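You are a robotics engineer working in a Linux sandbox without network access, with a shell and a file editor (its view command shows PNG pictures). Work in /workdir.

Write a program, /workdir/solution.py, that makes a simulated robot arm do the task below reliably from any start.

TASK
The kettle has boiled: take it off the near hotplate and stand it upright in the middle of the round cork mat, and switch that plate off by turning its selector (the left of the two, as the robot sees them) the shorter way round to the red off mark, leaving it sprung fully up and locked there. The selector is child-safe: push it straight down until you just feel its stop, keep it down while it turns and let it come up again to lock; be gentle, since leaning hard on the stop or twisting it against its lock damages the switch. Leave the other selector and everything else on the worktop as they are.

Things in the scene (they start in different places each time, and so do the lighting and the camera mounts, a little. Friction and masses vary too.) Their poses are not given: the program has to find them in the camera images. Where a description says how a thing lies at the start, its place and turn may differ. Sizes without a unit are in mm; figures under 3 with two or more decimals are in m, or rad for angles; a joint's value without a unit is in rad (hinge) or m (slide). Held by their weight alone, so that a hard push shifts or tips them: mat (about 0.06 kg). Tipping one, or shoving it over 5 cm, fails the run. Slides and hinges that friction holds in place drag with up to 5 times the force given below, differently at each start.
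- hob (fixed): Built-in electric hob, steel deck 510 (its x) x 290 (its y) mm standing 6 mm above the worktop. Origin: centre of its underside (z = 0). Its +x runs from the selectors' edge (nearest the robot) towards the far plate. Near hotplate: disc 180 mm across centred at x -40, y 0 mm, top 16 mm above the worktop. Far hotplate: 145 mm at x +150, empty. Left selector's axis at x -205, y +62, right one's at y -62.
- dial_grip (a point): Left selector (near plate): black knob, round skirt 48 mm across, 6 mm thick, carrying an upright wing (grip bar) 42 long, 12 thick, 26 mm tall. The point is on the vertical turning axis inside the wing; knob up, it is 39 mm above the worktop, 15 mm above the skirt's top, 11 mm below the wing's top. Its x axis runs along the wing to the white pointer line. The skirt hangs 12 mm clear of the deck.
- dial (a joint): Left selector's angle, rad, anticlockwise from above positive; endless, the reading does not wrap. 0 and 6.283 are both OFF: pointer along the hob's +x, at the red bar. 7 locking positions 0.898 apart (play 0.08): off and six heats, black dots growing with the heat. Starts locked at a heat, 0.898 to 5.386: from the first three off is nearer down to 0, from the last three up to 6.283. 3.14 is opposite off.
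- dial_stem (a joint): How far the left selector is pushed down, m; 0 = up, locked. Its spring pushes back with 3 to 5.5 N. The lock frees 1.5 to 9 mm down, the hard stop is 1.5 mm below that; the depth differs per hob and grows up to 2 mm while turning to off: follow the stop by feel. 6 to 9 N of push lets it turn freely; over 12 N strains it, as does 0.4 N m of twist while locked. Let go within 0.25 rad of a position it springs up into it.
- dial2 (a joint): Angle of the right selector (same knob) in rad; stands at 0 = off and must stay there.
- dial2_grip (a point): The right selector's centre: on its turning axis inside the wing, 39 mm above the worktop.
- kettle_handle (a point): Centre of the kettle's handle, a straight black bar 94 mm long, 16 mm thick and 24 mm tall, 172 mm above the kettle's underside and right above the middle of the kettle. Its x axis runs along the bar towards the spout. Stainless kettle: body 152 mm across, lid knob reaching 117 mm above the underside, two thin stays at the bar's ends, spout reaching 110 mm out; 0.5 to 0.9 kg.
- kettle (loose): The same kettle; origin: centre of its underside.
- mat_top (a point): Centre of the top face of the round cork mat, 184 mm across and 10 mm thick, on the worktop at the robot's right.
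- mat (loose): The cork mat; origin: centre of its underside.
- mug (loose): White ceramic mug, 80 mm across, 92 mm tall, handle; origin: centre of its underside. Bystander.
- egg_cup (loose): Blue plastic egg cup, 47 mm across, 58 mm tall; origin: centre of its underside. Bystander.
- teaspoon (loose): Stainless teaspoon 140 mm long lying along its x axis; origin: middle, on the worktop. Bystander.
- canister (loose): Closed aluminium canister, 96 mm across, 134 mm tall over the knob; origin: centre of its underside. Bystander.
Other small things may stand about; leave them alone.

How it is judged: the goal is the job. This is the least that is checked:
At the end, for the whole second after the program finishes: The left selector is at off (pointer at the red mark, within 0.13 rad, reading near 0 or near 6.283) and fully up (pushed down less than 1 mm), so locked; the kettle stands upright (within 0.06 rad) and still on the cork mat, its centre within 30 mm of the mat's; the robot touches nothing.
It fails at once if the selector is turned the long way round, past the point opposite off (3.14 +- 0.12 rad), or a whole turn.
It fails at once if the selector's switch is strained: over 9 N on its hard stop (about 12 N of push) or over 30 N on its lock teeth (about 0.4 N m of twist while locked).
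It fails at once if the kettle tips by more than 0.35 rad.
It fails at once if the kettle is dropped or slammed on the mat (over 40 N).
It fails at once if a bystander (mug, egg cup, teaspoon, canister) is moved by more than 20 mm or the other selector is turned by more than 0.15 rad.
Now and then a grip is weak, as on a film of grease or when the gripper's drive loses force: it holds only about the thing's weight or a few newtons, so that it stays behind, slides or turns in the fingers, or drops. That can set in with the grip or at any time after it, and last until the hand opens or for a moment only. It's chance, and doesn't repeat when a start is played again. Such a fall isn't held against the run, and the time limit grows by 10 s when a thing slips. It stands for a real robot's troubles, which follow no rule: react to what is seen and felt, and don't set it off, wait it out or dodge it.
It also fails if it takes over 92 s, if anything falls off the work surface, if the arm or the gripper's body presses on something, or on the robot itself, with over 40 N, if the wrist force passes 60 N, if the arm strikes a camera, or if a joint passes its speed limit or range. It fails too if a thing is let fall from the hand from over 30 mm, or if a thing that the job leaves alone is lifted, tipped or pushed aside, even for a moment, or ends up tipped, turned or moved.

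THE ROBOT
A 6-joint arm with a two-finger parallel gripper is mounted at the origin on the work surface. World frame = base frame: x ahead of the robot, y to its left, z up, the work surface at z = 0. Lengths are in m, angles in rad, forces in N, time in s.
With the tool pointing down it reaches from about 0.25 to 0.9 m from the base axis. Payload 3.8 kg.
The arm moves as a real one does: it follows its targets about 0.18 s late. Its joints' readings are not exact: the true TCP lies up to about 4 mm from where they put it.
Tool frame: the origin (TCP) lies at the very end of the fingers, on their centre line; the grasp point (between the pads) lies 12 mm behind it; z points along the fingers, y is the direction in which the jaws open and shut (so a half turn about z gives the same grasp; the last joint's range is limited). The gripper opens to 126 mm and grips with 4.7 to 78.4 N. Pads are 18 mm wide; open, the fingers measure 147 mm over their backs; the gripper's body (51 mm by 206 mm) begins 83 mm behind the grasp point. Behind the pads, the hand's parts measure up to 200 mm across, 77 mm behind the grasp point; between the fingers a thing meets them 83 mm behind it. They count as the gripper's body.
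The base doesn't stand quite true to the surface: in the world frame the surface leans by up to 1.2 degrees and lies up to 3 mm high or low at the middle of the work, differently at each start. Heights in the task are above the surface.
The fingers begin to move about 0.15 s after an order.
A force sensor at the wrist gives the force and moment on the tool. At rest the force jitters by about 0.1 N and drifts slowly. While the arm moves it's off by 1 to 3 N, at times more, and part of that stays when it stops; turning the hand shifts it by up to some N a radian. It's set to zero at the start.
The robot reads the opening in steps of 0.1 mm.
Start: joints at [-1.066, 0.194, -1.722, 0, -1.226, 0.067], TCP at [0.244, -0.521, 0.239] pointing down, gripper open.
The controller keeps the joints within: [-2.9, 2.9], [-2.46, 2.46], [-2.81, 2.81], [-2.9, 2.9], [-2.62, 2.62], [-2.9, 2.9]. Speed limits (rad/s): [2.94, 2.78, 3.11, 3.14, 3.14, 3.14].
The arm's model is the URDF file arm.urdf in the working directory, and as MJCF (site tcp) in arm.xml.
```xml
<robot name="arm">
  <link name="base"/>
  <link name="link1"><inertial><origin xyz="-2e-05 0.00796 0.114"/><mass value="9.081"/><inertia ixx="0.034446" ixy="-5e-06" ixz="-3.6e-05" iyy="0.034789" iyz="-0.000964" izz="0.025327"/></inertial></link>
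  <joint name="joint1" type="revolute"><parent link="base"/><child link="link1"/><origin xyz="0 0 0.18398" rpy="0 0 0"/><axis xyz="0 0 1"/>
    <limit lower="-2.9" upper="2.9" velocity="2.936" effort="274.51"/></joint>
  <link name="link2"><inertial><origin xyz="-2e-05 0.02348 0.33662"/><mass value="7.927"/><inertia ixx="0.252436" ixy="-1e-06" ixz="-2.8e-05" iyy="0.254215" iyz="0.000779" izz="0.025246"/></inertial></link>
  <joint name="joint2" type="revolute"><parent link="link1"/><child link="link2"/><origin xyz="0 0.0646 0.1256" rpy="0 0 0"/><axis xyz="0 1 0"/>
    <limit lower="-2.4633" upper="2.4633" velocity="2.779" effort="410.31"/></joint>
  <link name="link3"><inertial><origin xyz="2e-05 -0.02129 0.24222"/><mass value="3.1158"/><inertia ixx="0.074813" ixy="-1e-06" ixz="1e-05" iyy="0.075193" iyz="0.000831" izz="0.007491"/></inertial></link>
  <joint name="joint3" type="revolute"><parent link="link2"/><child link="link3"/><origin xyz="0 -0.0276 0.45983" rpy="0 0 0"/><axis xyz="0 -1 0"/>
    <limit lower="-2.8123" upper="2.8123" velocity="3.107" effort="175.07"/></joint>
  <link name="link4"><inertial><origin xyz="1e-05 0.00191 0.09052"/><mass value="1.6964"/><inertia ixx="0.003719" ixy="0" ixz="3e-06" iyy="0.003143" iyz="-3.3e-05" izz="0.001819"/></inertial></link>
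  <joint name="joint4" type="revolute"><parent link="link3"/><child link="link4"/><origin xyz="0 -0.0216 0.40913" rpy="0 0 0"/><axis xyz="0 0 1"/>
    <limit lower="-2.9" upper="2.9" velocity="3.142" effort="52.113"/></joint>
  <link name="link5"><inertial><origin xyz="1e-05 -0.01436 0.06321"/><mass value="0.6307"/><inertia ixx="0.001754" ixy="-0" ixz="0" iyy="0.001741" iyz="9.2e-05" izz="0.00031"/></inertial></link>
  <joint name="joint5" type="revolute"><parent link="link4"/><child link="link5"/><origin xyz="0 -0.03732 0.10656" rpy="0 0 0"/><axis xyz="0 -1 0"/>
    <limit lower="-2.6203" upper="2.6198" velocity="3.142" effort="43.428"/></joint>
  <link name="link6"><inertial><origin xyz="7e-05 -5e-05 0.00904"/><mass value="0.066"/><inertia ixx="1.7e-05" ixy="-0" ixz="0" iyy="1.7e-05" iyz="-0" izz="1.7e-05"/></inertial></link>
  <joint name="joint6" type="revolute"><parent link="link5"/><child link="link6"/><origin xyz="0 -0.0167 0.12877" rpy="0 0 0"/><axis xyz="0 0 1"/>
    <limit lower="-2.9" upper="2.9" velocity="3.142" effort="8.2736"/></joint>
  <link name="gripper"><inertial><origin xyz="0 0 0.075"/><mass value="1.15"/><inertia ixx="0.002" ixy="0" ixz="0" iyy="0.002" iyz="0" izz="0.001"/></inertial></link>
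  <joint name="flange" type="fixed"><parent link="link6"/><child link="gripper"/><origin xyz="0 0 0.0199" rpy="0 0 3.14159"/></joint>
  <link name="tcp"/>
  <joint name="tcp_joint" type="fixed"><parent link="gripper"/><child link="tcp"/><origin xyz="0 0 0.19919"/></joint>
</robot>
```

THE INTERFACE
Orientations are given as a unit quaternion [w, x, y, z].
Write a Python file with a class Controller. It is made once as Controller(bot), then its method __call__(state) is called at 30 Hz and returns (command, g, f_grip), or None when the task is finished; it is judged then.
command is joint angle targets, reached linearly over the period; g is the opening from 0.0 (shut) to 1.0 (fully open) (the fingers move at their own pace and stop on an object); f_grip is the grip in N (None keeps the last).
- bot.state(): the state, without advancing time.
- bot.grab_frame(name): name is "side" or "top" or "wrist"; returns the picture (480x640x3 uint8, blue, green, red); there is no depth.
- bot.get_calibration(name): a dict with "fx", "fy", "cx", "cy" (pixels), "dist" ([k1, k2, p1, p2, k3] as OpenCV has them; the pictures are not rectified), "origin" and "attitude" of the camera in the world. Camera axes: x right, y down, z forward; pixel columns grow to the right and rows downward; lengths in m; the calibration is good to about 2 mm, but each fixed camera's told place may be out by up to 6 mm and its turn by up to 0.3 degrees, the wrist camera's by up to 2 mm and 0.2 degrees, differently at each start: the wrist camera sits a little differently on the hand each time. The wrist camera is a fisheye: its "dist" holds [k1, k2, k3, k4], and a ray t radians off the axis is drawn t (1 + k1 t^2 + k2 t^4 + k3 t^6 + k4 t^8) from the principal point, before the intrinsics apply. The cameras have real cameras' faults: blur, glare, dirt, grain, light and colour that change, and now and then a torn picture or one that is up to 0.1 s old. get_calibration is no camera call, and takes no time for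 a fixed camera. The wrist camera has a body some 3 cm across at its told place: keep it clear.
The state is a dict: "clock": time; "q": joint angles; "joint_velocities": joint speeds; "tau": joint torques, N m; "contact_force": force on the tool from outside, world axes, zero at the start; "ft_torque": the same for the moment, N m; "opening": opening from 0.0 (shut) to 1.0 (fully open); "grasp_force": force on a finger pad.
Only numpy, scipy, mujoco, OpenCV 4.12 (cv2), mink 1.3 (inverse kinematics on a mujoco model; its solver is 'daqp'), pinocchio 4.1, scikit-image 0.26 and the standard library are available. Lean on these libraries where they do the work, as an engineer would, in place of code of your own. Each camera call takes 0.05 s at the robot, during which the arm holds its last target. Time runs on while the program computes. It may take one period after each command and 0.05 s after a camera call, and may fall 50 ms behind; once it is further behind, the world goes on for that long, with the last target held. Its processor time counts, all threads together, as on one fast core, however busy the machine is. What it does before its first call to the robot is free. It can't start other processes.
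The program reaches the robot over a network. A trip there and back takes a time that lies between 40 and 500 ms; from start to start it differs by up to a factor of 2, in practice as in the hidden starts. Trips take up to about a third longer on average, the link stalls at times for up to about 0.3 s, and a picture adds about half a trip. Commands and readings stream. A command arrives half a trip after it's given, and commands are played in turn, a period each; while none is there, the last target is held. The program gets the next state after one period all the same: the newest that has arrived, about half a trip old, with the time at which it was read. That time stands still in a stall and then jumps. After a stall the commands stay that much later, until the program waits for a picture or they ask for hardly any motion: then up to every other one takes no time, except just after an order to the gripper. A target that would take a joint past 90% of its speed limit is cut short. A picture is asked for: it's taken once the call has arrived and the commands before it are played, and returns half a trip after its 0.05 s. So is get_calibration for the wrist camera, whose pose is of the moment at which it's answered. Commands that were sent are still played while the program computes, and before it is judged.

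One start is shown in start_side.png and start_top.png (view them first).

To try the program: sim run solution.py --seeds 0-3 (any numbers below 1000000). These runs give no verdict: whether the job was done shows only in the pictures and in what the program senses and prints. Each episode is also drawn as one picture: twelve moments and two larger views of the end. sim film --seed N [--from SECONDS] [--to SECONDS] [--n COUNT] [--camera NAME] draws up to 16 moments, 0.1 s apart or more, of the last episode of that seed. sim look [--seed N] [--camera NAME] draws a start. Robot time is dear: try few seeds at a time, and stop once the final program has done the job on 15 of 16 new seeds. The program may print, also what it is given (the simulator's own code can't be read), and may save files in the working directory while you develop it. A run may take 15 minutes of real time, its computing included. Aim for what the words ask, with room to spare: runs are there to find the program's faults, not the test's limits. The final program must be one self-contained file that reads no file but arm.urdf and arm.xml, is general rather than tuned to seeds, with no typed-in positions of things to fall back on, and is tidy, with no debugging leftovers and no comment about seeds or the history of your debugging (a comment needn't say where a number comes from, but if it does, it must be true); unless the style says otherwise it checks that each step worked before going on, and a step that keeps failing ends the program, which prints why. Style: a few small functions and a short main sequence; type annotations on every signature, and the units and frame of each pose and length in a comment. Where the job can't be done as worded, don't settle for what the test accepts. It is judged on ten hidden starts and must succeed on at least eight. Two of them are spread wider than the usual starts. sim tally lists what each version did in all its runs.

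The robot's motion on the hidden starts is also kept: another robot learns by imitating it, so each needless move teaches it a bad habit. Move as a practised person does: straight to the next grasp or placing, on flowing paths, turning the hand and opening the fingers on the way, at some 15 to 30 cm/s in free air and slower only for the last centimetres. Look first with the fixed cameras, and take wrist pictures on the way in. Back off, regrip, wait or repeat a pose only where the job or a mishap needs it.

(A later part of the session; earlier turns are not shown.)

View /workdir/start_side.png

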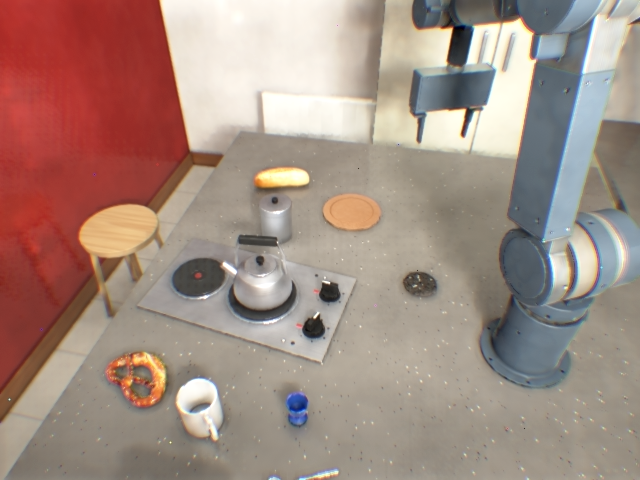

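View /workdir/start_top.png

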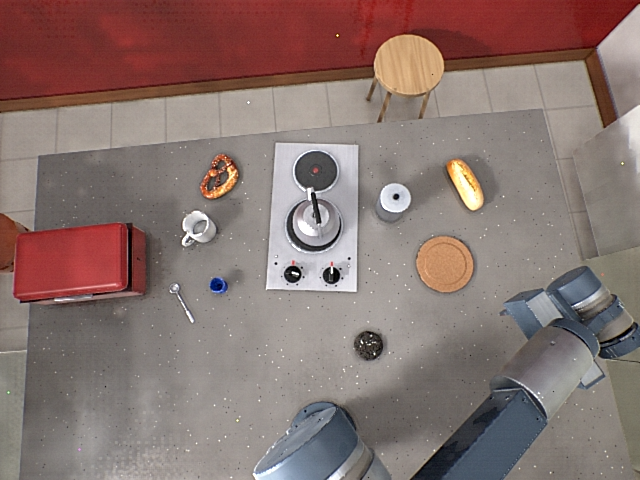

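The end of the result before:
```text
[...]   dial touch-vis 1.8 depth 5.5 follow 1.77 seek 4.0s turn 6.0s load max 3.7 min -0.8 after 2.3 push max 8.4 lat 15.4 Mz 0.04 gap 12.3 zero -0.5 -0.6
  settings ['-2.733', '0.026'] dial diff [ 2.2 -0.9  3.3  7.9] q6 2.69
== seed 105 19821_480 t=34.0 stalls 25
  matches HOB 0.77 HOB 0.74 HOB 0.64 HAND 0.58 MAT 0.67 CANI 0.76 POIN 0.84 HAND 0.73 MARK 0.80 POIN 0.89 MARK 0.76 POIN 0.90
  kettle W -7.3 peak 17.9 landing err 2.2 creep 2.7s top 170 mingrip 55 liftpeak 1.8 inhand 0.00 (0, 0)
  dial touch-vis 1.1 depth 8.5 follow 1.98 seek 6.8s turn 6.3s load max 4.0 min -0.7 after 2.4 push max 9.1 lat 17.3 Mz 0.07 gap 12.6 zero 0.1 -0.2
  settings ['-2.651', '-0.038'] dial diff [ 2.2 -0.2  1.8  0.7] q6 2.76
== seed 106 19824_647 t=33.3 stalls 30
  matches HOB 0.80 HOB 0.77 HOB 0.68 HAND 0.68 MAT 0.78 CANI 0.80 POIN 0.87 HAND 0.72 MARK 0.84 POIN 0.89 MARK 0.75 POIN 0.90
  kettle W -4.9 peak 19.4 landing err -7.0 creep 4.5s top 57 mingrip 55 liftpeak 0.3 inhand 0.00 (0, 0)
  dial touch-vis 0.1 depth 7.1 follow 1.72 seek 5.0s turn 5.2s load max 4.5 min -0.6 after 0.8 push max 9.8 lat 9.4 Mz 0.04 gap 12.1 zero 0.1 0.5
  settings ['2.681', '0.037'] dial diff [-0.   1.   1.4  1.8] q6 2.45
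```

```bash
cd /workdir && cat solution.py
```

```bash
cd /workdir && sim run solution.py --seeds 200-203 2>&1 | tee f1.txt
```

```text
"""Stand the kettle on the cork mat, then push and turn the left selector to off.

Units are m, rad, N and s. A pose is [x, y, z, yaw], in the world frame unless a comment says
otherwise. The tool always points down; its yaw is the heading of its x axis, unwrapped.
A motion is a list of legs, each (TCP pose to reach, speed in m/s).
"""
from __future__ import annotations

from collections import deque
from dataclasses import dataclass, replace
from typing import Any, Callable, Generator, Iterable, Sequence

import cv2
import mink
import mujoco
import numpy as np
from scipy.optimize import least_squares
from scipy.spatial.transform import Rotation

cv2.setNumThreads(1)

Array = np.ndarray
Shape = list[Array]  # convex parts, each as n x 3 points in the thing's own frame, m
Steps = Generator[None, None, Any]  # yields once per control period

PERIOD = 1 / 30  # s
TRIES = 4
MATCHES = (0.55, 0.48, 0.41, 0.34)  # the match asked of the first picture of a thing, and of each retake
UP = np.array([0., 0., 1., 0.])  # pose offset of 1 m upwards

# Robot
FULL_OPENING = 0.126  # m
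ARM_OFFSET = 0.0386  # m, sideways offset of the tool from joint 1's plane
WRIST_RANGE = 2.88  # rad, usable range of joint 6
CLEAR_ROWS = 305  # rows of the wrist picture above the gripper's body
TRAVEL = 0.27  # m/s in free air
SPIN = 1.5  # rad/s of yaw in free air

# Kettle
HANDLE_HEIGHT = 0.172  # m, handle's centre above the kettle's underside
GRASP_DEPTH = 0.013  # m, TCP below the handle's centre
HANG = HANDLE_HEIGHT - GRASP_DEPTH  # m, TCP above the held kettle's underside
MAT_TOP, PLATE_TOP = 0.010, 0.016  # m above the worktop
LEAN = np.radians(1.2)  # rad, the most that the worktop leans
SETDOWN_HEIGHT = 0.038  # m over the mat at which the carry ends
MOST_SLIDE = 0.025  # m that the handle can slide down before it leaves the jaws
LOST_GAP = 0.010  # m, opening below which the handle has left the jaws

# Selector
DIAL = np.array([-0.205, 0.062, 0.])  # m, left selector's axis in the hob frame
SKIRT_TOP = 0.024  # m above the worktop, knob up
NOTCH = 2 * np.pi / 7  # rad between locking positions
PRELOAD, SPRING_RATE = 3.0, 200.  # N with the knob up, and N/m of travel
# The stop is stiff and is felt late, so every mm/s of approach adds about 3 N to the push.
SEEK_SPEED, FOLLOW_SPEED = 0.0012, 0.0005  # m/s


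class Failure(Exception):
    """A step kept failing; the message says why."""


# ---------------------------------------------------------------- shapes

def disc(x: float, y: float, radius: float, *heights: float) -> Array:
    """Points of a level circle about (x, y) at each height, m."""
    turn = np.linspace(0, 2 * np.pi, 40, endpoint=False)
    return np.array([[x + radius * np.cos(a), y + radius * np.sin(a), z] for z in heights for a in turn])


# Hob frame: the two plates and the two knobs' skirts.
HOB = [disc(0.150, 0, 0.0725, 0.016), disc(-0.040, 0, 0.090, 0.016),
       disc(-0.205, 0.062, 0.026, 0.006, 0.020), disc(-0.205, -0.062, 0.026, 0.006, 0.020)]
# Hob axes, origin on the worktop under the left selector: its black bezel, the lamp and the heat dots.
MARKS = [disc(0, 0, 0.028, 0.006), disc(0.033, 0.056, 0.0048, 0.006)] + [
    disc(0.036 * np.cos(k * NOTCH), 0.036 * np.sin(k * NOTCH), 0.0012 + 0.0004 * k, 0.006) for k in range(1, 7)]
# Same origin, x along the wing: the white line on the wing's top.
POINTER = [np.array([[x, y, 0.050] for x in (0.001, 0.021) for y in (-0.0022, 0.0022)])]
# Origin at the centre of the bar, x along it.
HANDLE = [np.array([[x, 0.008 * size * np.cos(a), 0.012 * size * np.sin(a)] for a in np.arange(16) * np.pi / 8
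                    for x, size in ((-0.047, 0.6), (-0.043, 1), (0.043, 1), (0.047, 0.6))])]
# Origins at the centres of the undersides.
MAT = [disc(0, 0, 0.092, 0.006, MAT_TOP)]
CANISTER_KNOB = [disc(0, 0, 0.009, 0.119, 0.133)]
# Tool frame, jaws fully open: the fingers' ends as the camera sees them. The small offset was
# measured by sighting the selector before and after turning the hand.
FINGERTIPS = [np.array([[x - 0.0004, side * y + 0.0004, z] for x in (-0.009, 0.009)
                        for y, z in ((0.064, 0), (0.0705, 0), (0.064, -0.03), (0.072, -0.03))])
              for side in (-1, 1)]
# Tool frame, jaws shut: the outline of one whole finger.
FINGER = np.array([[x, y, z] for x in (-0.009, 0.009) for y, z in ((0, 0), (0.008, 0), (0, -0.06), (0.022, -0.06))])


def place(pose: Array, points: Array | Sequence[float]) -> Array:
    """Carry points (m) from a thing's frame into the frame its pose is given in."""
    cos, sin = np.cos(pose[3]), np.sin(pose[3])
    return np.asarray(points) @ np.array([[cos, sin, 0], [-sin, cos, 0], [0, 0, 1]]) + pose[:3]


def beside(pose: Array, ahead: float, up: float) -> Array:
    """The pose moved along its own x axis and upwards, m."""
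    return np.r_[place(pose, [ahead, 0, up]), pose[3]]


def at_height(pose: Array, z: float) -> Array:
    """The same pose at the height z, m."""
    return np.r_[pose[:2], z, pose[3]]


def wrap(angle: float, period: float = 2 * np.pi) -> float:
    """The equivalent angle nearest zero, rad."""
    return (angle + period / 2) % period - period / 2


# ---------------------------------------------------------------- vision

@dataclass
class View:
    """A picture with its camera; origin (m) and axes (columns) are in the frame of the poses sought."""
    image: Array
    origin: Array
    axes: Array
    matrix: Array
    dist: Array

    @property
    def lens(self) -> Any:
        """The OpenCV module for this camera's distortion model."""
        return cv2.fisheye if len(self.dist) == 4 else cv2

    def project(self, points: Array) -> Array:
        """Pixels of n x 3 points, m."""
        local = (points[None] - self.origin) @ self.axes
        return self.lens.projectPoints(local, np.zeros(3), np.zeros(3), self.matrix, self.dist)[0].reshape(-1, 2)

    def plan(self, centre: Array, half: int, step: float) -> Array:
        """The picture laid on the level plane about centre (m): x by column, y by row, step m a pixel."""
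        corner = centre - np.array([half, half, 0]) * step
        rays = self.axes.T @ np.c_[[step, 0, 0], [0, step, 0], corner - self.origin]
        maps = self.lens.initUndistortRectifyMap(self.matrix, self.dist, np.linalg.inv(rays), np.eye(3),
                                                 (2 * half + 1, 2 * half + 1), cv2.CV_32FC1)
        return cv2.remap(self.image, *maps, cv2.INTER_LINEAR, borderValue=np.nan)


def make_view(image: Array, calibration: dict[str, Any]) -> View:
    """A view in the world frame, as the robot tells it."""
    fx, fy, cx, cy = (calibration[key] for key in ("fx", "fy", "cx", "cy"))
    axes = Rotation.from_quat(calibration["attitude"], scalar_first=True).as_matrix()
    return View(image, np.array(calibration["origin"]), axes,
                np.array([[fx, 0, cx], [0, fy, cy], [0, 0, 1]]), np.array(calibration["dist"]))


def shade(view: View, sign: int = -1) -> View:
    """Log brightness, so that contrast hardly depends on the light: dark things stand out, or with +1 white ones."""
    grey = cv2.cvtColor(view.image, cv2.COLOR_BGR2GRAY).astype(np.float32)
    return replace(view, image=sign * np.log(cv2.GaussianBlur(grey, (0, 0), 0.6) + 20))


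def warmth(view: View) -> View:
    """Log of red over blue, in which cork stands out."""
    blue, _, red = cv2.split(cv2.GaussianBlur(view.image.astype(np.float32), (0, 0), 0.8) + 10)
    return replace(view, image=np.log(red / blue))


def slopes(image: Array) -> Array:
    """Smoothed gradient, as two channels."""
    smooth = cv2.GaussianBlur(image, (0, 0), 1)
    return np.dstack([cv2.Sobel(smooth, cv2.CV_32F, 1, 0), cv2.Sobel(smooth, cv2.CV_32F, 0, 1)]) / 8


def edge_field(image: Array) -> Array:
    """The gradient, scaled so that all clear edges count alike; zero where nothing is seen."""
    field = np.nan_to_num(slopes(image))
    return field / (np.linalg.norm(field, axis=2, keepdims=True) + 0.02)


def search(views: list[View], shape: Shape, centre: Array, reach: float, yaws: Iterable[float],
           step: float) -> tuple[Array, float]:
    """The pose within reach (m) of centre (m) at which the shape's outline matches best, and the match, 0..1."""
    points = np.vstack(shape)
    half, span = int(np.linalg.norm(points[:, :2], axis=1).max() / step) + 10, int(reach / step)
    level = centre + [0, 0, points[:, 2].mean()]
    fields = [edge_field(view.plan(level, span + half, step)) for view in views]
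    found = []
    for yaw in yaws:
        score = 0
        for view, field in zip(views, fields):
            mask = np.zeros((2 * half + 1, 2 * half + 1), np.uint8)
            for part in shape:
                rays = place(np.r_[centre, yaw], part) - view.origin
                flat = view.origin + rays * (level[2] - view.origin[2]) / rays[:, 2:] - level
                hull = cv2.convexHull(np.int32(16 * (flat[:, :2] / step + half)))
                cv2.fillConvexPoly(mask, hull, 255, cv2.LINE_AA, shift=4)
            edges = slopes(mask.astype(np.float32))
            score += cv2.matchTemplate(field, edges, cv2.TM_CCORR) / np.linalg.norm(edges, axis=2).sum()
        _, peak, _, (column, row) = cv2.minMaxLoc(score / len(views))
        found.append((np.r_[centre + np.array([column - span, row - span, 0]) * step, yaw], peak))
    return max(found, key=lambda candidate: candidate[1])


def outline(view: View, part: Array, pose: Array) -> tuple[Array, Array]:
    """Points along a part's silhouette (m, its own frame) and their outward normals in the picture."""
    pixels = view.project(place(pose, part))
    ring = cv2.convexHull(pixels.astype(np.float32), returnPoints=False)[:, 0]
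    ring = np.r_[ring, ring[0]]
    sides = np.diff(pixels[ring], axis=0)
    lengths = np.linalg.norm(sides, axis=1)
    arc = np.r_[0, np.cumsum(lengths)]
    count = int(np.clip(arc[-1] / 2, 16, 90))
    along = (np.arange(count) + 0.5) * arc[-1] / count
    side = np.searchsorted(arc, along) - 1
    points = np.stack([np.interp(along, arc, part[ring, axis]) for axis in range(3)], axis=1)
    return points, (sides[side] / lengths[side, None])[:, ::-1] * [1, -1]


def find_edges(view: View, shape: Shape, pose: Array, reach: int) -> tuple[Array, Array, Array]:
    """Outline points (m, own frame) with an edge within reach pixels, their normals and the edges' pixels."""
    points, normals = map(np.vstack, zip(*(outline(view, part, pose) for part in shape)))
    pixels = view.project(place(pose, points))
    offsets = np.arange(-reach - 1, reach + 1.1, 0.25)
    probes = (pixels[:, None] + normals[:, None] * offsets[:, None]).astype(np.float32)
    profiles = cv2.remap(view.image, probes, None, cv2.INTER_CUBIC, borderValue=np.nan)
    drops = profiles[:, :-8] - profiles[:, 8:]
    peak = drops.argmax(axis=1)
    seen = (drops.max(axis=1) > 0.08) & (0 < peak) & (peak < drops.shape[1] - 1)
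    return points[seen], normals[seen], (pixels + normals * offsets[4 + peak, None])[seen]


def refine(views: list[View], shape: Shape, guess: Array, free: str, reaches: Sequence[int] = (3, 2, 2)) -> Array:
    """Fit the shape's outline to the pictures' edges; free names which of the pose's "xyza" may change."""
    scale = np.array([0.001, 0.001, 0.001, 0.01]) * [axis in free for axis in "xyza"]
    change = np.zeros(5)  # scaled change of pose, and the pixels by which blur has swollen the outline

    def misfit(x: Array) -> Array:
        pose = guess + scale * x[:4]
        errors = [((view.project(place(pose, points)) - edges) * normals).sum(axis=1) + x[4]
                  for view, (points, normals, edges) in zip(views, found) if len(points)]
        return np.concatenate(errors + [0.05 * x])

    for reach in reaches:
        found = [find_edges(view, shape, guess + scale * change[:4], reach) for view in views]
        change = least_squares(misfit, change, loss="cauchy", f_scale=reach / 4, max_nfev=6).x
    return guess + scale * change[:4]


# ---------------------------------------------------------------- robot

class Robot:
    """The arm's targets and senses. Motions are generators that update the targets once a period."""

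    def __init__(self, bot: Any) -> None:
        self.bot = bot
        model = mujoco.MjModel.from_xml_path("arm.xml")
        self.measured, self.commanded = mink.Configuration(model), mink.Configuration(model)
        self.task = mink.FrameTask("tcp", "site", position_cost=1., orientation_cost=1.)
        self.lifts: deque[float] = deque(maxlen=3)  # latest upward forces on the tool, N
        self.most_lift = 0.  # N, the greatest of them since this was last cleared
        self.backlog = 0  # periods by which a stall of the link may have delayed the commands
        self.state = {"clock": -1.}
        self.sense(bot.state())
        self.commanded.update(self.state["q"])
        self.target = self.pose.copy()  # commanded TCP pose
        self.opening, self.grip = FULL_OPENING, 20.  # commanded, m and N
        self.camera: View | None = None  # wrist camera in the tool frame

    def sense(self, state: dict[str, Any]) -> None:
        """Take in the newest state."""
        stalled = state["clock"] <= self.state["clock"]
        self.backlog = self.backlog + 1 if stalled else max(self.backlog - 1, 0)
        self.state = state
        self.lifts.append(state["contact_force"][2])
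        self.most_lift = max(self.most_lift, self.lift)
        self.measured.update(state["q"])
        tool = self.measured.get_transform_frame_to_world("tcp", "site")
        self.axes = tool.rotation().as_matrix()  # tool axes in the world
        near = state["q"][0] - state["q"][5]
        yaw = near + wrap(np.arctan2(self.axes[1, 0], self.axes[0, 0]) - near)
        self.pose = np.r_[tool.translation(), yaw]  # measured TCP pose

    @property
    def lift(self) -> float:
        """Smoothed upward force on the tool, N."""
        return float(np.mean(self.lifts))

    @property
    def gap(self) -> float:
        """Measured opening, m."""
        return self.state["opening"] * FULL_OPENING

    def command(self) -> tuple[Array, float, float]:
        """Joint targets (rad), opening (0..1) and grip (N) for the present targets."""
        attitude = mink.SO3.from_rpy_radians(np.pi, 0, self.target[3])
        self.task.set_target(mink.SE3.from_rotation_and_translation(attitude, self.target[:3]))
        for _ in range(2):
            self.commanded.integrate_inplace(mink.solve_ik(self.commanded, [self.task], 1., "daqp", 1e-8), 1.)
        return self.commanded.q, self.opening / FULL_OPENING, self.grip

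    def calibrate_camera(self) -> None:
        """Find the wrist camera's place on the hand from where it sees the open fingers."""
        told = make_view(self.bot.grab_frame("wrist"), self.bot.get_calibration("wrist"))
        self.sense(self.bot.state())
        self.camera = replace(told, origin=(told.origin - self.pose[:3]) @ self.axes, axes=self.axes.T @ told.axes)
        shift = refine([shade(self.camera)], FINGERTIPS, np.zeros(4), "xyz", (4, 2, 2))[:3]
< truncated lines 303-410 >
...e in ("top", "side")])
        if match > needed:
            return scene
    raise Failure("the fixed cameras don't show the hob, the kettle and the mat")


# ---------------------------------------------------------------- kettle

def sight_handle(robot: Robot, guess: Array, reach: float, turn: float) -> Generator[None, None, Array]:
    """The handle's pose from a wrist picture, within reach (m) and turn (rad) of a guess."""
    for needed in MATCHES:
        views = [shade((yield from robot.look()))]
        handle, match = search(views, HANDLE, guess[:3], reach, guess[3] + np.arange(-turn, turn + 0.01, 0.06), 0.002)
        if match > needed:
            return refine(views, HANDLE, handle, "xya")
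        reach, turn = reach + 0.02, turn + 0.24
    raise Failure("the wrist camera doesn't show the kettle's handle")


def grasp_kettle(robot: Robot, guess: Array) -> Generator[None, None, tuple[Array, View]]:
    """Close the jaws across the handle; returns the handle's pose and a wrist picture of the grasp."""
    robot.opening = 0.07
    yield from robot.move((beside(guess, -0.04, 0.055), TRAVEL))  # the camera is then nearly over the handle
    handle = yield from sight_handle(robot, guess, 0.022, 0.12)
    robot.opening = 0.045
    yield from robot.move((handle - UP * GRASP_DEPTH, 0.2))
    robot.opening, robot.grip = 0., 55.
    yield from robot.wait(1.2, until=lambda: robot.gap < 0.019)
    picture = robot.snap()
    if robot.gap < LOST_GAP:
        raise Failure("the jaws closed on nothing: the kettle isn't standing where it seemed to")
    return handle, picture


def carry_height(scene: Scene, start: Array) -> float:
    """The lowest safe height (m) for the kettle's underside on the way to the mat; a short fall doesn't tip it."""
    def passes(thing: Array, room: float) -> bool:  # room: m between the centres
        return np.linalg.norm(np.linspace(start[:2], scene.mat[:2], 40) - thing[:2], axis=1).min() < room

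    if scene.canister is None or passes(scene.canister, 0.155):
        return 0.17
    if passes(place(scene.dial, [0, -2 * DIAL[1], 0]), 0.115):  # the right selector
        return 0.072
    return MAT_TOP + SETDOWN_HEIGHT


def landing_yaw(scene: Scene, yaw: float) -> float:
    """The yaw (rad) nearest the given one at which the spout clears a canister beside the mat."""
    if scene.canister is None or np.linalg.norm((scene.canister - scene.mat)[:2]) > 0.18:
        return yaw
    dx, dy = (scene.canister - scene.mat)[:2]
    aim = wrap(yaw - np.arctan2(dy, dx), np.pi)
    return yaw + np.copysign(max(0.7 - abs(aim), 0), aim)


def slide_in_hand(before: View, after: View) -> float:
    """How far the kettle may have slid down in the jaws between two wrist pictures, m."""
    old, new = (edge_field(shade(view).image) for view in (before, after))
    (top, bottom), (left, right), reach = (205, 266), (278, 362), 10  # pixels: the lid ahead of the fingers
    scores = cv2.matchTemplate(new[top - reach:bottom + reach, left - reach:right + reach],
                               old[top:bottom, left:right], cv2.TM_CCORR_NORMED)
    _, match, _, (_, row) = cv2.minMaxLoc(scores)
    return min(0.003 * abs(row - reach), MOST_SLIDE) if match > 0.4 else MOST_SLIDE  # 3 mm a pixel


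def carry_kettle(robot: Robot, scene: Scene) -> Generator[None, None, tuple[Array, float]]:
    """Carry the kettle to over the mat; returns the last TCP pose it was held at, and the loaded reading, N."""
    poses, lifts = [robot.pose], [robot.lift]

    def lost() -> bool:  # also notes the pose and the reading while the kettle is held
        if robot.gap > LOST_GAP:
            poses.append(robot.pose)
            lifts.append(robot.lift)
        return robot.gap <= LOST_GAP

    start = robot.target
    end = np.r_[scene.mat[:2], MAT_TOP + SETDOWN_HEIGHT + HANG, landing_yaw(scene, start[3])]
    raised = start + UP * 0.042  # far enough for the jaws to clear a handle that stays behind
    level = carry_height(scene, start) + HANG
    yield from robot.move((start + UP * 0.008, 0.06), (raised, 0.11), (at_height(start, max(level, raised[2])), 0.22),
                          (at_height(end, level), TRAVEL), (end, 0.2), until=lost)
    return poses[-1], float(np.median(lifts[-30:]))


def set_kettle_down(robot: Robot, margin: float, loaded: float) -> Steps:
    """Lower the kettle, by feel from margin (m) over the mat, until its weight leaves the reading loaded (N)."""
    def unloaded() -> bool:
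        return robot.lift > loaded + 2.8 and robot.pose[2] < landing + margin + 0.005

    landing = MAT_TOP + HANG  # m, TCP height at which the mat is expected
    yield from robot.move((at_height(robot.target, landing + min(margin, SETDOWN_HEIGHT)), 0.12), blend=0.4)
    while (yield from robot.creep(0.005, landing - 0.03, unloaded)):
        yield from robot.wait(0.1)
        if unloaded():
            return
    raise Failure("the mat isn't felt under the kettle")


def clear_of_kettle(robot: Robot) -> Array:
    """The TCP pose straight above the present target that clears the standing kettle's handle."""
    return at_height(robot.target, max(robot.target[2], PLATE_TOP + HANDLE_HEIGHT + 0.04))


def find_kettle(robot: Robot, last: Array) -> Generator[None, None, Array]:
    """The handle's pose after the kettle has left the jaws at the TCP pose last."""
    guess = at_height(last, HANDLE_HEIGHT + 0.005)  # it may stand on the worktop, the mat or the hob
    yield from robot.move((clear_of_kettle(robot), 0.2), (beside(guess, -0.05, 0.13), TRAVEL))
    return (yield from sight_handle(robot, guess, 0.12, 0.72))


def move_kettle(robot: Robot, scene: Scene) -> Steps:
    """Take the kettle to the mat, and pick it up again wherever it slips."""
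    guess = scene.handle
    margin = 0.003 + LEAN * np.linalg.norm((scene.mat - guess)[:2])  # m, how much higher than thought the mat may lie
    for attempt in range(TRIES):
        handle, gripped = yield from grasp_kettle(robot, guess)
        if attempt == 0:
            scene.correct(handle)
        last, loaded = yield from carry_kettle(robot, scene)
        placed = False
        if robot.gap > LOST_GAP:
            slide = slide_in_hand(gripped, robot.snap())
            yield from set_kettle_down(robot, margin + slide, loaded)
            last, placed = robot.pose, robot.gap > LOST_GAP and slide < 0.01
        robot.opening = 0.07
        yield from robot.wait(0.2)
        if placed:
            return
        print("the kettle slipped in the jaws")
        if np.linalg.norm((last - handle)[:2]) < 0.015 and last[2] < handle[2] + 0.03:  # it stayed behind
            guess = handle
        else:
            guess, margin = (yield from find_kettle(robot, last)), 0.02
            if np.linalg.norm((guess - scene.mat)[:2]) < 0.014:
                return
    raise Failure("the kettle keeps slipping from the jaws")


# ---------------------------------------------------------------- selector

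def yaw_limits(dial: Array) -> Array:
    """The lowest and highest tool yaw (rad) that joint 6 allows over the selector."""
    heading = np.arctan2(dial[1], dial[0]) + np.arcsin(ARM_OFFSET / np.hypot(*dial[:2]))
    return heading + np.array([-WRIST_RANGE, WRIST_RANGE])


def turn_yaws(dial: Array, setting: float, yaw: float) -> Array:
    """Tool yaws (rad) to grip the wing at and to end at: the pair that fits joint 6 best, else nearest yaw."""
    def cost(pair: Array) -> float:
        return 200 * np.abs(pair - np.clip(pair, *limits)) @ [2, 1] + abs(pair[0] - yaw)

    limits = yaw_limits(dial)
    return np.clip(min((dial[3] + flip + np.array([setting, 0]) for flip in (-np.pi, 0, np.pi)), key=cost), *limits)


def over_dial(dial: Array, yaw: float) -> Array:
    """The TCP pose from which the wrist camera sees the selector clear of the fingers."""
    return beside(np.r_[dial[:3], yaw], -0.025, 0.075)


def sight_dial(robot: Robot, guess: Array) -> Generator[None, None, tuple[Array, float]]:
    """The selector's pose (as Scene.dial) and setting (rad from off) from a wrist picture."""
    for needed in MATCHES:
        view = yield from robot.look()
        dark, light = [shade(view)], [shade(view, 1)]
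        dial, marks_match = search(dark, MARKS, guess[:3], 0.03, guess[3:], 0.001)
        dial = refine(dark, MARKS, dial, "xyza")
        pointer, match = search(light, POINTER, dial[:3], 0.006, dial[3] + np.arange(42) * NOTCH / 6, 0.001)
        if min(marks_match, match) > needed:
            return dial, wrap(refine(light, POINTER, pointer, "xya", (2, 2))[3] - dial[3])
    raise Failure("the wrist camera doesn't show the selector")


@dataclass
class Push:
    """The references for reading the wrist sensor while the fingertips press on the knob's skirt."""
    robot: Robot
    zero: float  # N, upward reading without a load
    top: float  # m, TCP height with the knob up
    twist: float  # N m, reading about the vertical without a load

    def load(self) -> float:
        """The force on the stop: the push less the spring's share, N."""
        return self.robot.lift - self.zero - PRELOAD - SPRING_RATE * (self.top - self.robot.pose[2])

    def jammed(self) -> bool:
        """Whether the wing resists turning, or is prising the jaws open."""
        return abs(self.robot.state["ft_torque"][2] - self.twist) > 0.2 or self.robot.gap > 0.0175


def touch_skirt(robot: Robot, dial: Array, yaw: float, locked: bool) -> Generator[None, None, Push]:
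    """Straddle the wing and sink until the spring is felt. Between positions the knob sits just over its stop."""
    zero, twist, skirt = robot.lift, robot.state["ft_torque"][2], dial[2] + SKIRT_TOP
    robot.opening, robot.grip = 0.022, 6.
    yield from robot.move((np.r_[dial[:2], skirt + 0.032, yaw], 0.15), (np.r_[dial[:2], skirt + 0.0025, yaw], 0.1))
    felt = yield from robot.creep(0.004 if locked else 0.002, skirt - 0.015,
                                  lambda: robot.lift > zero + 1.7 and robot.pose[2] < skirt + 0.004)
    if not felt:
        raise Failure("the selector's spring isn't felt")
    return Push(robot, zero, robot.pose[2] if locked else skirt, twist)


def push_dial(robot: Robot, push: Push) -> Generator[None, None, bool]:
    """Close the jaws lightly on the wing while pushing on; True once the stop is felt."""
    zero, felt = push.zero, 0
    robot.opening = 0.
    for _ in range(round(15 / PERIOD)):
        load = push.load()
        felt = felt + 1 if load > 2 else 0
        if felt > 2 and robot.gap < 0.0175:
            return True
        if load < 2:  # track the sensor's drift
            push.zero = np.clip(push.zero + load * PERIOD / 1.2, zero - 1.2, zero + 1.5)
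        if load < 0.7:
            robot.sink(SEEK_SPEED)
        yield
    return False


def turn_dial(robot: Robot, push: Push, end: float) -> Steps:
    """Turn the pushed knob to the tool yaw end (rad), following its stop down; give up if it jams."""
    top_rate, rate = np.clip(abs(end - robot.target[3]) / 2.2, 0.3, 0.9), 0.  # rad/s
    for _ in range(round(15 / PERIOD)):
        if push.jammed() or abs(robot.pose[3] - end) < 0.02:
            return
        load, left = push.load(), end - robot.target[3]
        if load < 1.1:
            robot.sink(FOLLOW_SPEED)
        rate += 0.12 * (top_rate * (1 if load > 0.5 else 0.35) - rate)
        step = min(rate, np.sqrt(3 * abs(left))) * PERIOD
        if robot.backlog < 3:  # holding still after a stall lets the late commands catch up
            robot.target = robot.target + [0, 0, 0, np.clip(left, -step, step)]
        yield


def ease_off(robot: Robot) -> Steps:
    """Rise off the stop with the wing still held: letting go while on the stop would jolt it."""
    stop = robot.pose[2]  # m
    yield from robot.move((robot.target + UP * 0.005, 0.06), blend=0.15)
    for _ in robot.wait(2., until=lambda: robot.pose[2] > stop + 0.0003):
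        robot.target = robot.target + UP * 0.006 * PERIOD
        yield


def leave_dial(robot: Robot, dial: Array, push: Push) -> Generator[None, None, bool]:
    """Open the jaws and withdraw; True if the pushed knob was felt to spring up after the fingertips."""
    robot.opening, lifts = 0.024, []
    for _ in robot.move((at_height(robot.target, max(dial[2] + SKIRT_TOP + 0.003, robot.target[2])), 0.025),
                        (at_height(robot.target, dial[2] + 0.06), 0.15), (over_dial(dial, robot.target[3]), 0.15)):
        if push.top - 0.002 < robot.pose[2] < push.top + 0.002:
            lifts.append(robot.lift - push.zero)
        yield
    return max(lifts, default=0) > 1


def switch_off(robot: Robot, scene: Scene) -> Steps:
    """Turn the selector to off, and go on from wherever it stands if it isn't seen there."""
    clear = clear_of_kettle(robot)
    hover = over_dial(scene.dial, turn_yaws(scene.dial, scene.setting, clear[3])[0])
    yield from robot.move((clear, 0.2), (at_height(0.7 * clear + 0.3 * hover, clear[2]), TRAVEL), (hover, TRAVEL))
    dial, setting = yield from sight_dial(robot, scene.dial)
    robot.most_lift = 0.
    for _ in range(TRIES):
        play = wrap(setting, NOTCH)
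        locked = abs(play) < 0.18
        start, end = turn_yaws(dial, setting - play if locked else setting, robot.target[3])
        if abs(start - robot.target[3]) > 0.2:
            yield from robot.move((over_dial(dial, start), TRAVEL))
        push = yield from touch_skirt(robot, dial, start, locked)
        if (yield from push_dial(robot, push)):
            yield from turn_dial(robot, push, end)
        yield from ease_off(robot)
        sprung = yield from leave_dial(robot, dial, push)
        dial, setting = yield from sight_dial(robot, dial)
        if sprung and abs(setting) < 0.12:
            print(f"the selector is up, {setting:+.2f} rad from off; the hardest push was {robot.most_lift:.1f} N")
            return
        print(f"the selector stands {setting:.2f} rad from off, {'' if sprung else 'not '}sprung up; trying again")
    raise Failure("the selector won't lock at off")


# ---------------------------------------------------------------- main sequence

def job(robot: Robot) -> Steps:
    """The whole task; a step that keeps failing raises Failure."""
    scene = survey(robot.bot)
    robot.calibrate_camera()
    yield from move_kettle(robot, scene)
    yield from switch_off(robot, scene)
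    print("done: the kettle is on the mat and the plate is off")


class Controller:
    """Runs the job one period a call."""

    def __init__(self, bot: Any) -> None:
        self.robot = Robot(bot)
        self.steps = job(self.robot)

    def __call__(self, state: dict[str, Any]) -> tuple[Array, float, float] | None:
        self.robot.sense(state)
        try:
            next(self.steps)
        except StopIteration:
            return None
        except Failure as failure:
            print(f"stopped: {failure}")
            return None
        return self.robot.command()
```

```text
seed 200: ran (31.64 s, 0.47 s of it while the program computed)
  peaks (forces smoothed over 0.04 s; joint_speed as a share of its limit): {'wrist_N': 12.31, 'joint_speed': 0.26}
  printed:
    the selector is up, -0.03 rad from off; the hardest push was 8.5 N
    done: the kettle is on the mat and the plate is off
seed 201: ran (31.77 s, 0.47 s of it while the program computed)
  peaks (forces smoothed over 0.04 s; joint_speed as a share of its limit): {'wrist_N': 15.67, 'joint_speed': 0.19}
  printed:
    the selector is up, +0.03 rad from off; the hardest push was 11.7 N
    done: the kettle is on the mat and the plate is off
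seed 202: ran (28.67 s, 0.45 s of it while the program computed)
  peaks (forces smoothed over 0.04 s; joint_speed as a share of its limit): {'wrist_N': 18.06, 'joint_speed': 0.46}
  printed:
    the selector is up, +0.03 rad from off; the hardest push was 8.3 N
    done: the kettle is on the mat and the plate is off
seed 203: ran (29.79 s, 0.46 s of it while the program computed)
  peaks (forces smoothed over 0.04 s; joint_speed as a share of its limit): {'wrist_N': 15.62, 'joint_speed': 0.29}
  printed:
    the selector is up, -0.03 rad from off; the hardest push was 9.7 N
    done: the kettle is on the mat and the plate is off
seed 200 drawn, picture: /workdir/pics/film_50_200.png
seed 201 drawn, picture: /workdir/pics/film_50_201.png
seed 202 drawn, picture: /workdir/pics/film_50_202.png
seed 203 drawn, picture: /workdir/pics/film_50_203.png
4 run
```

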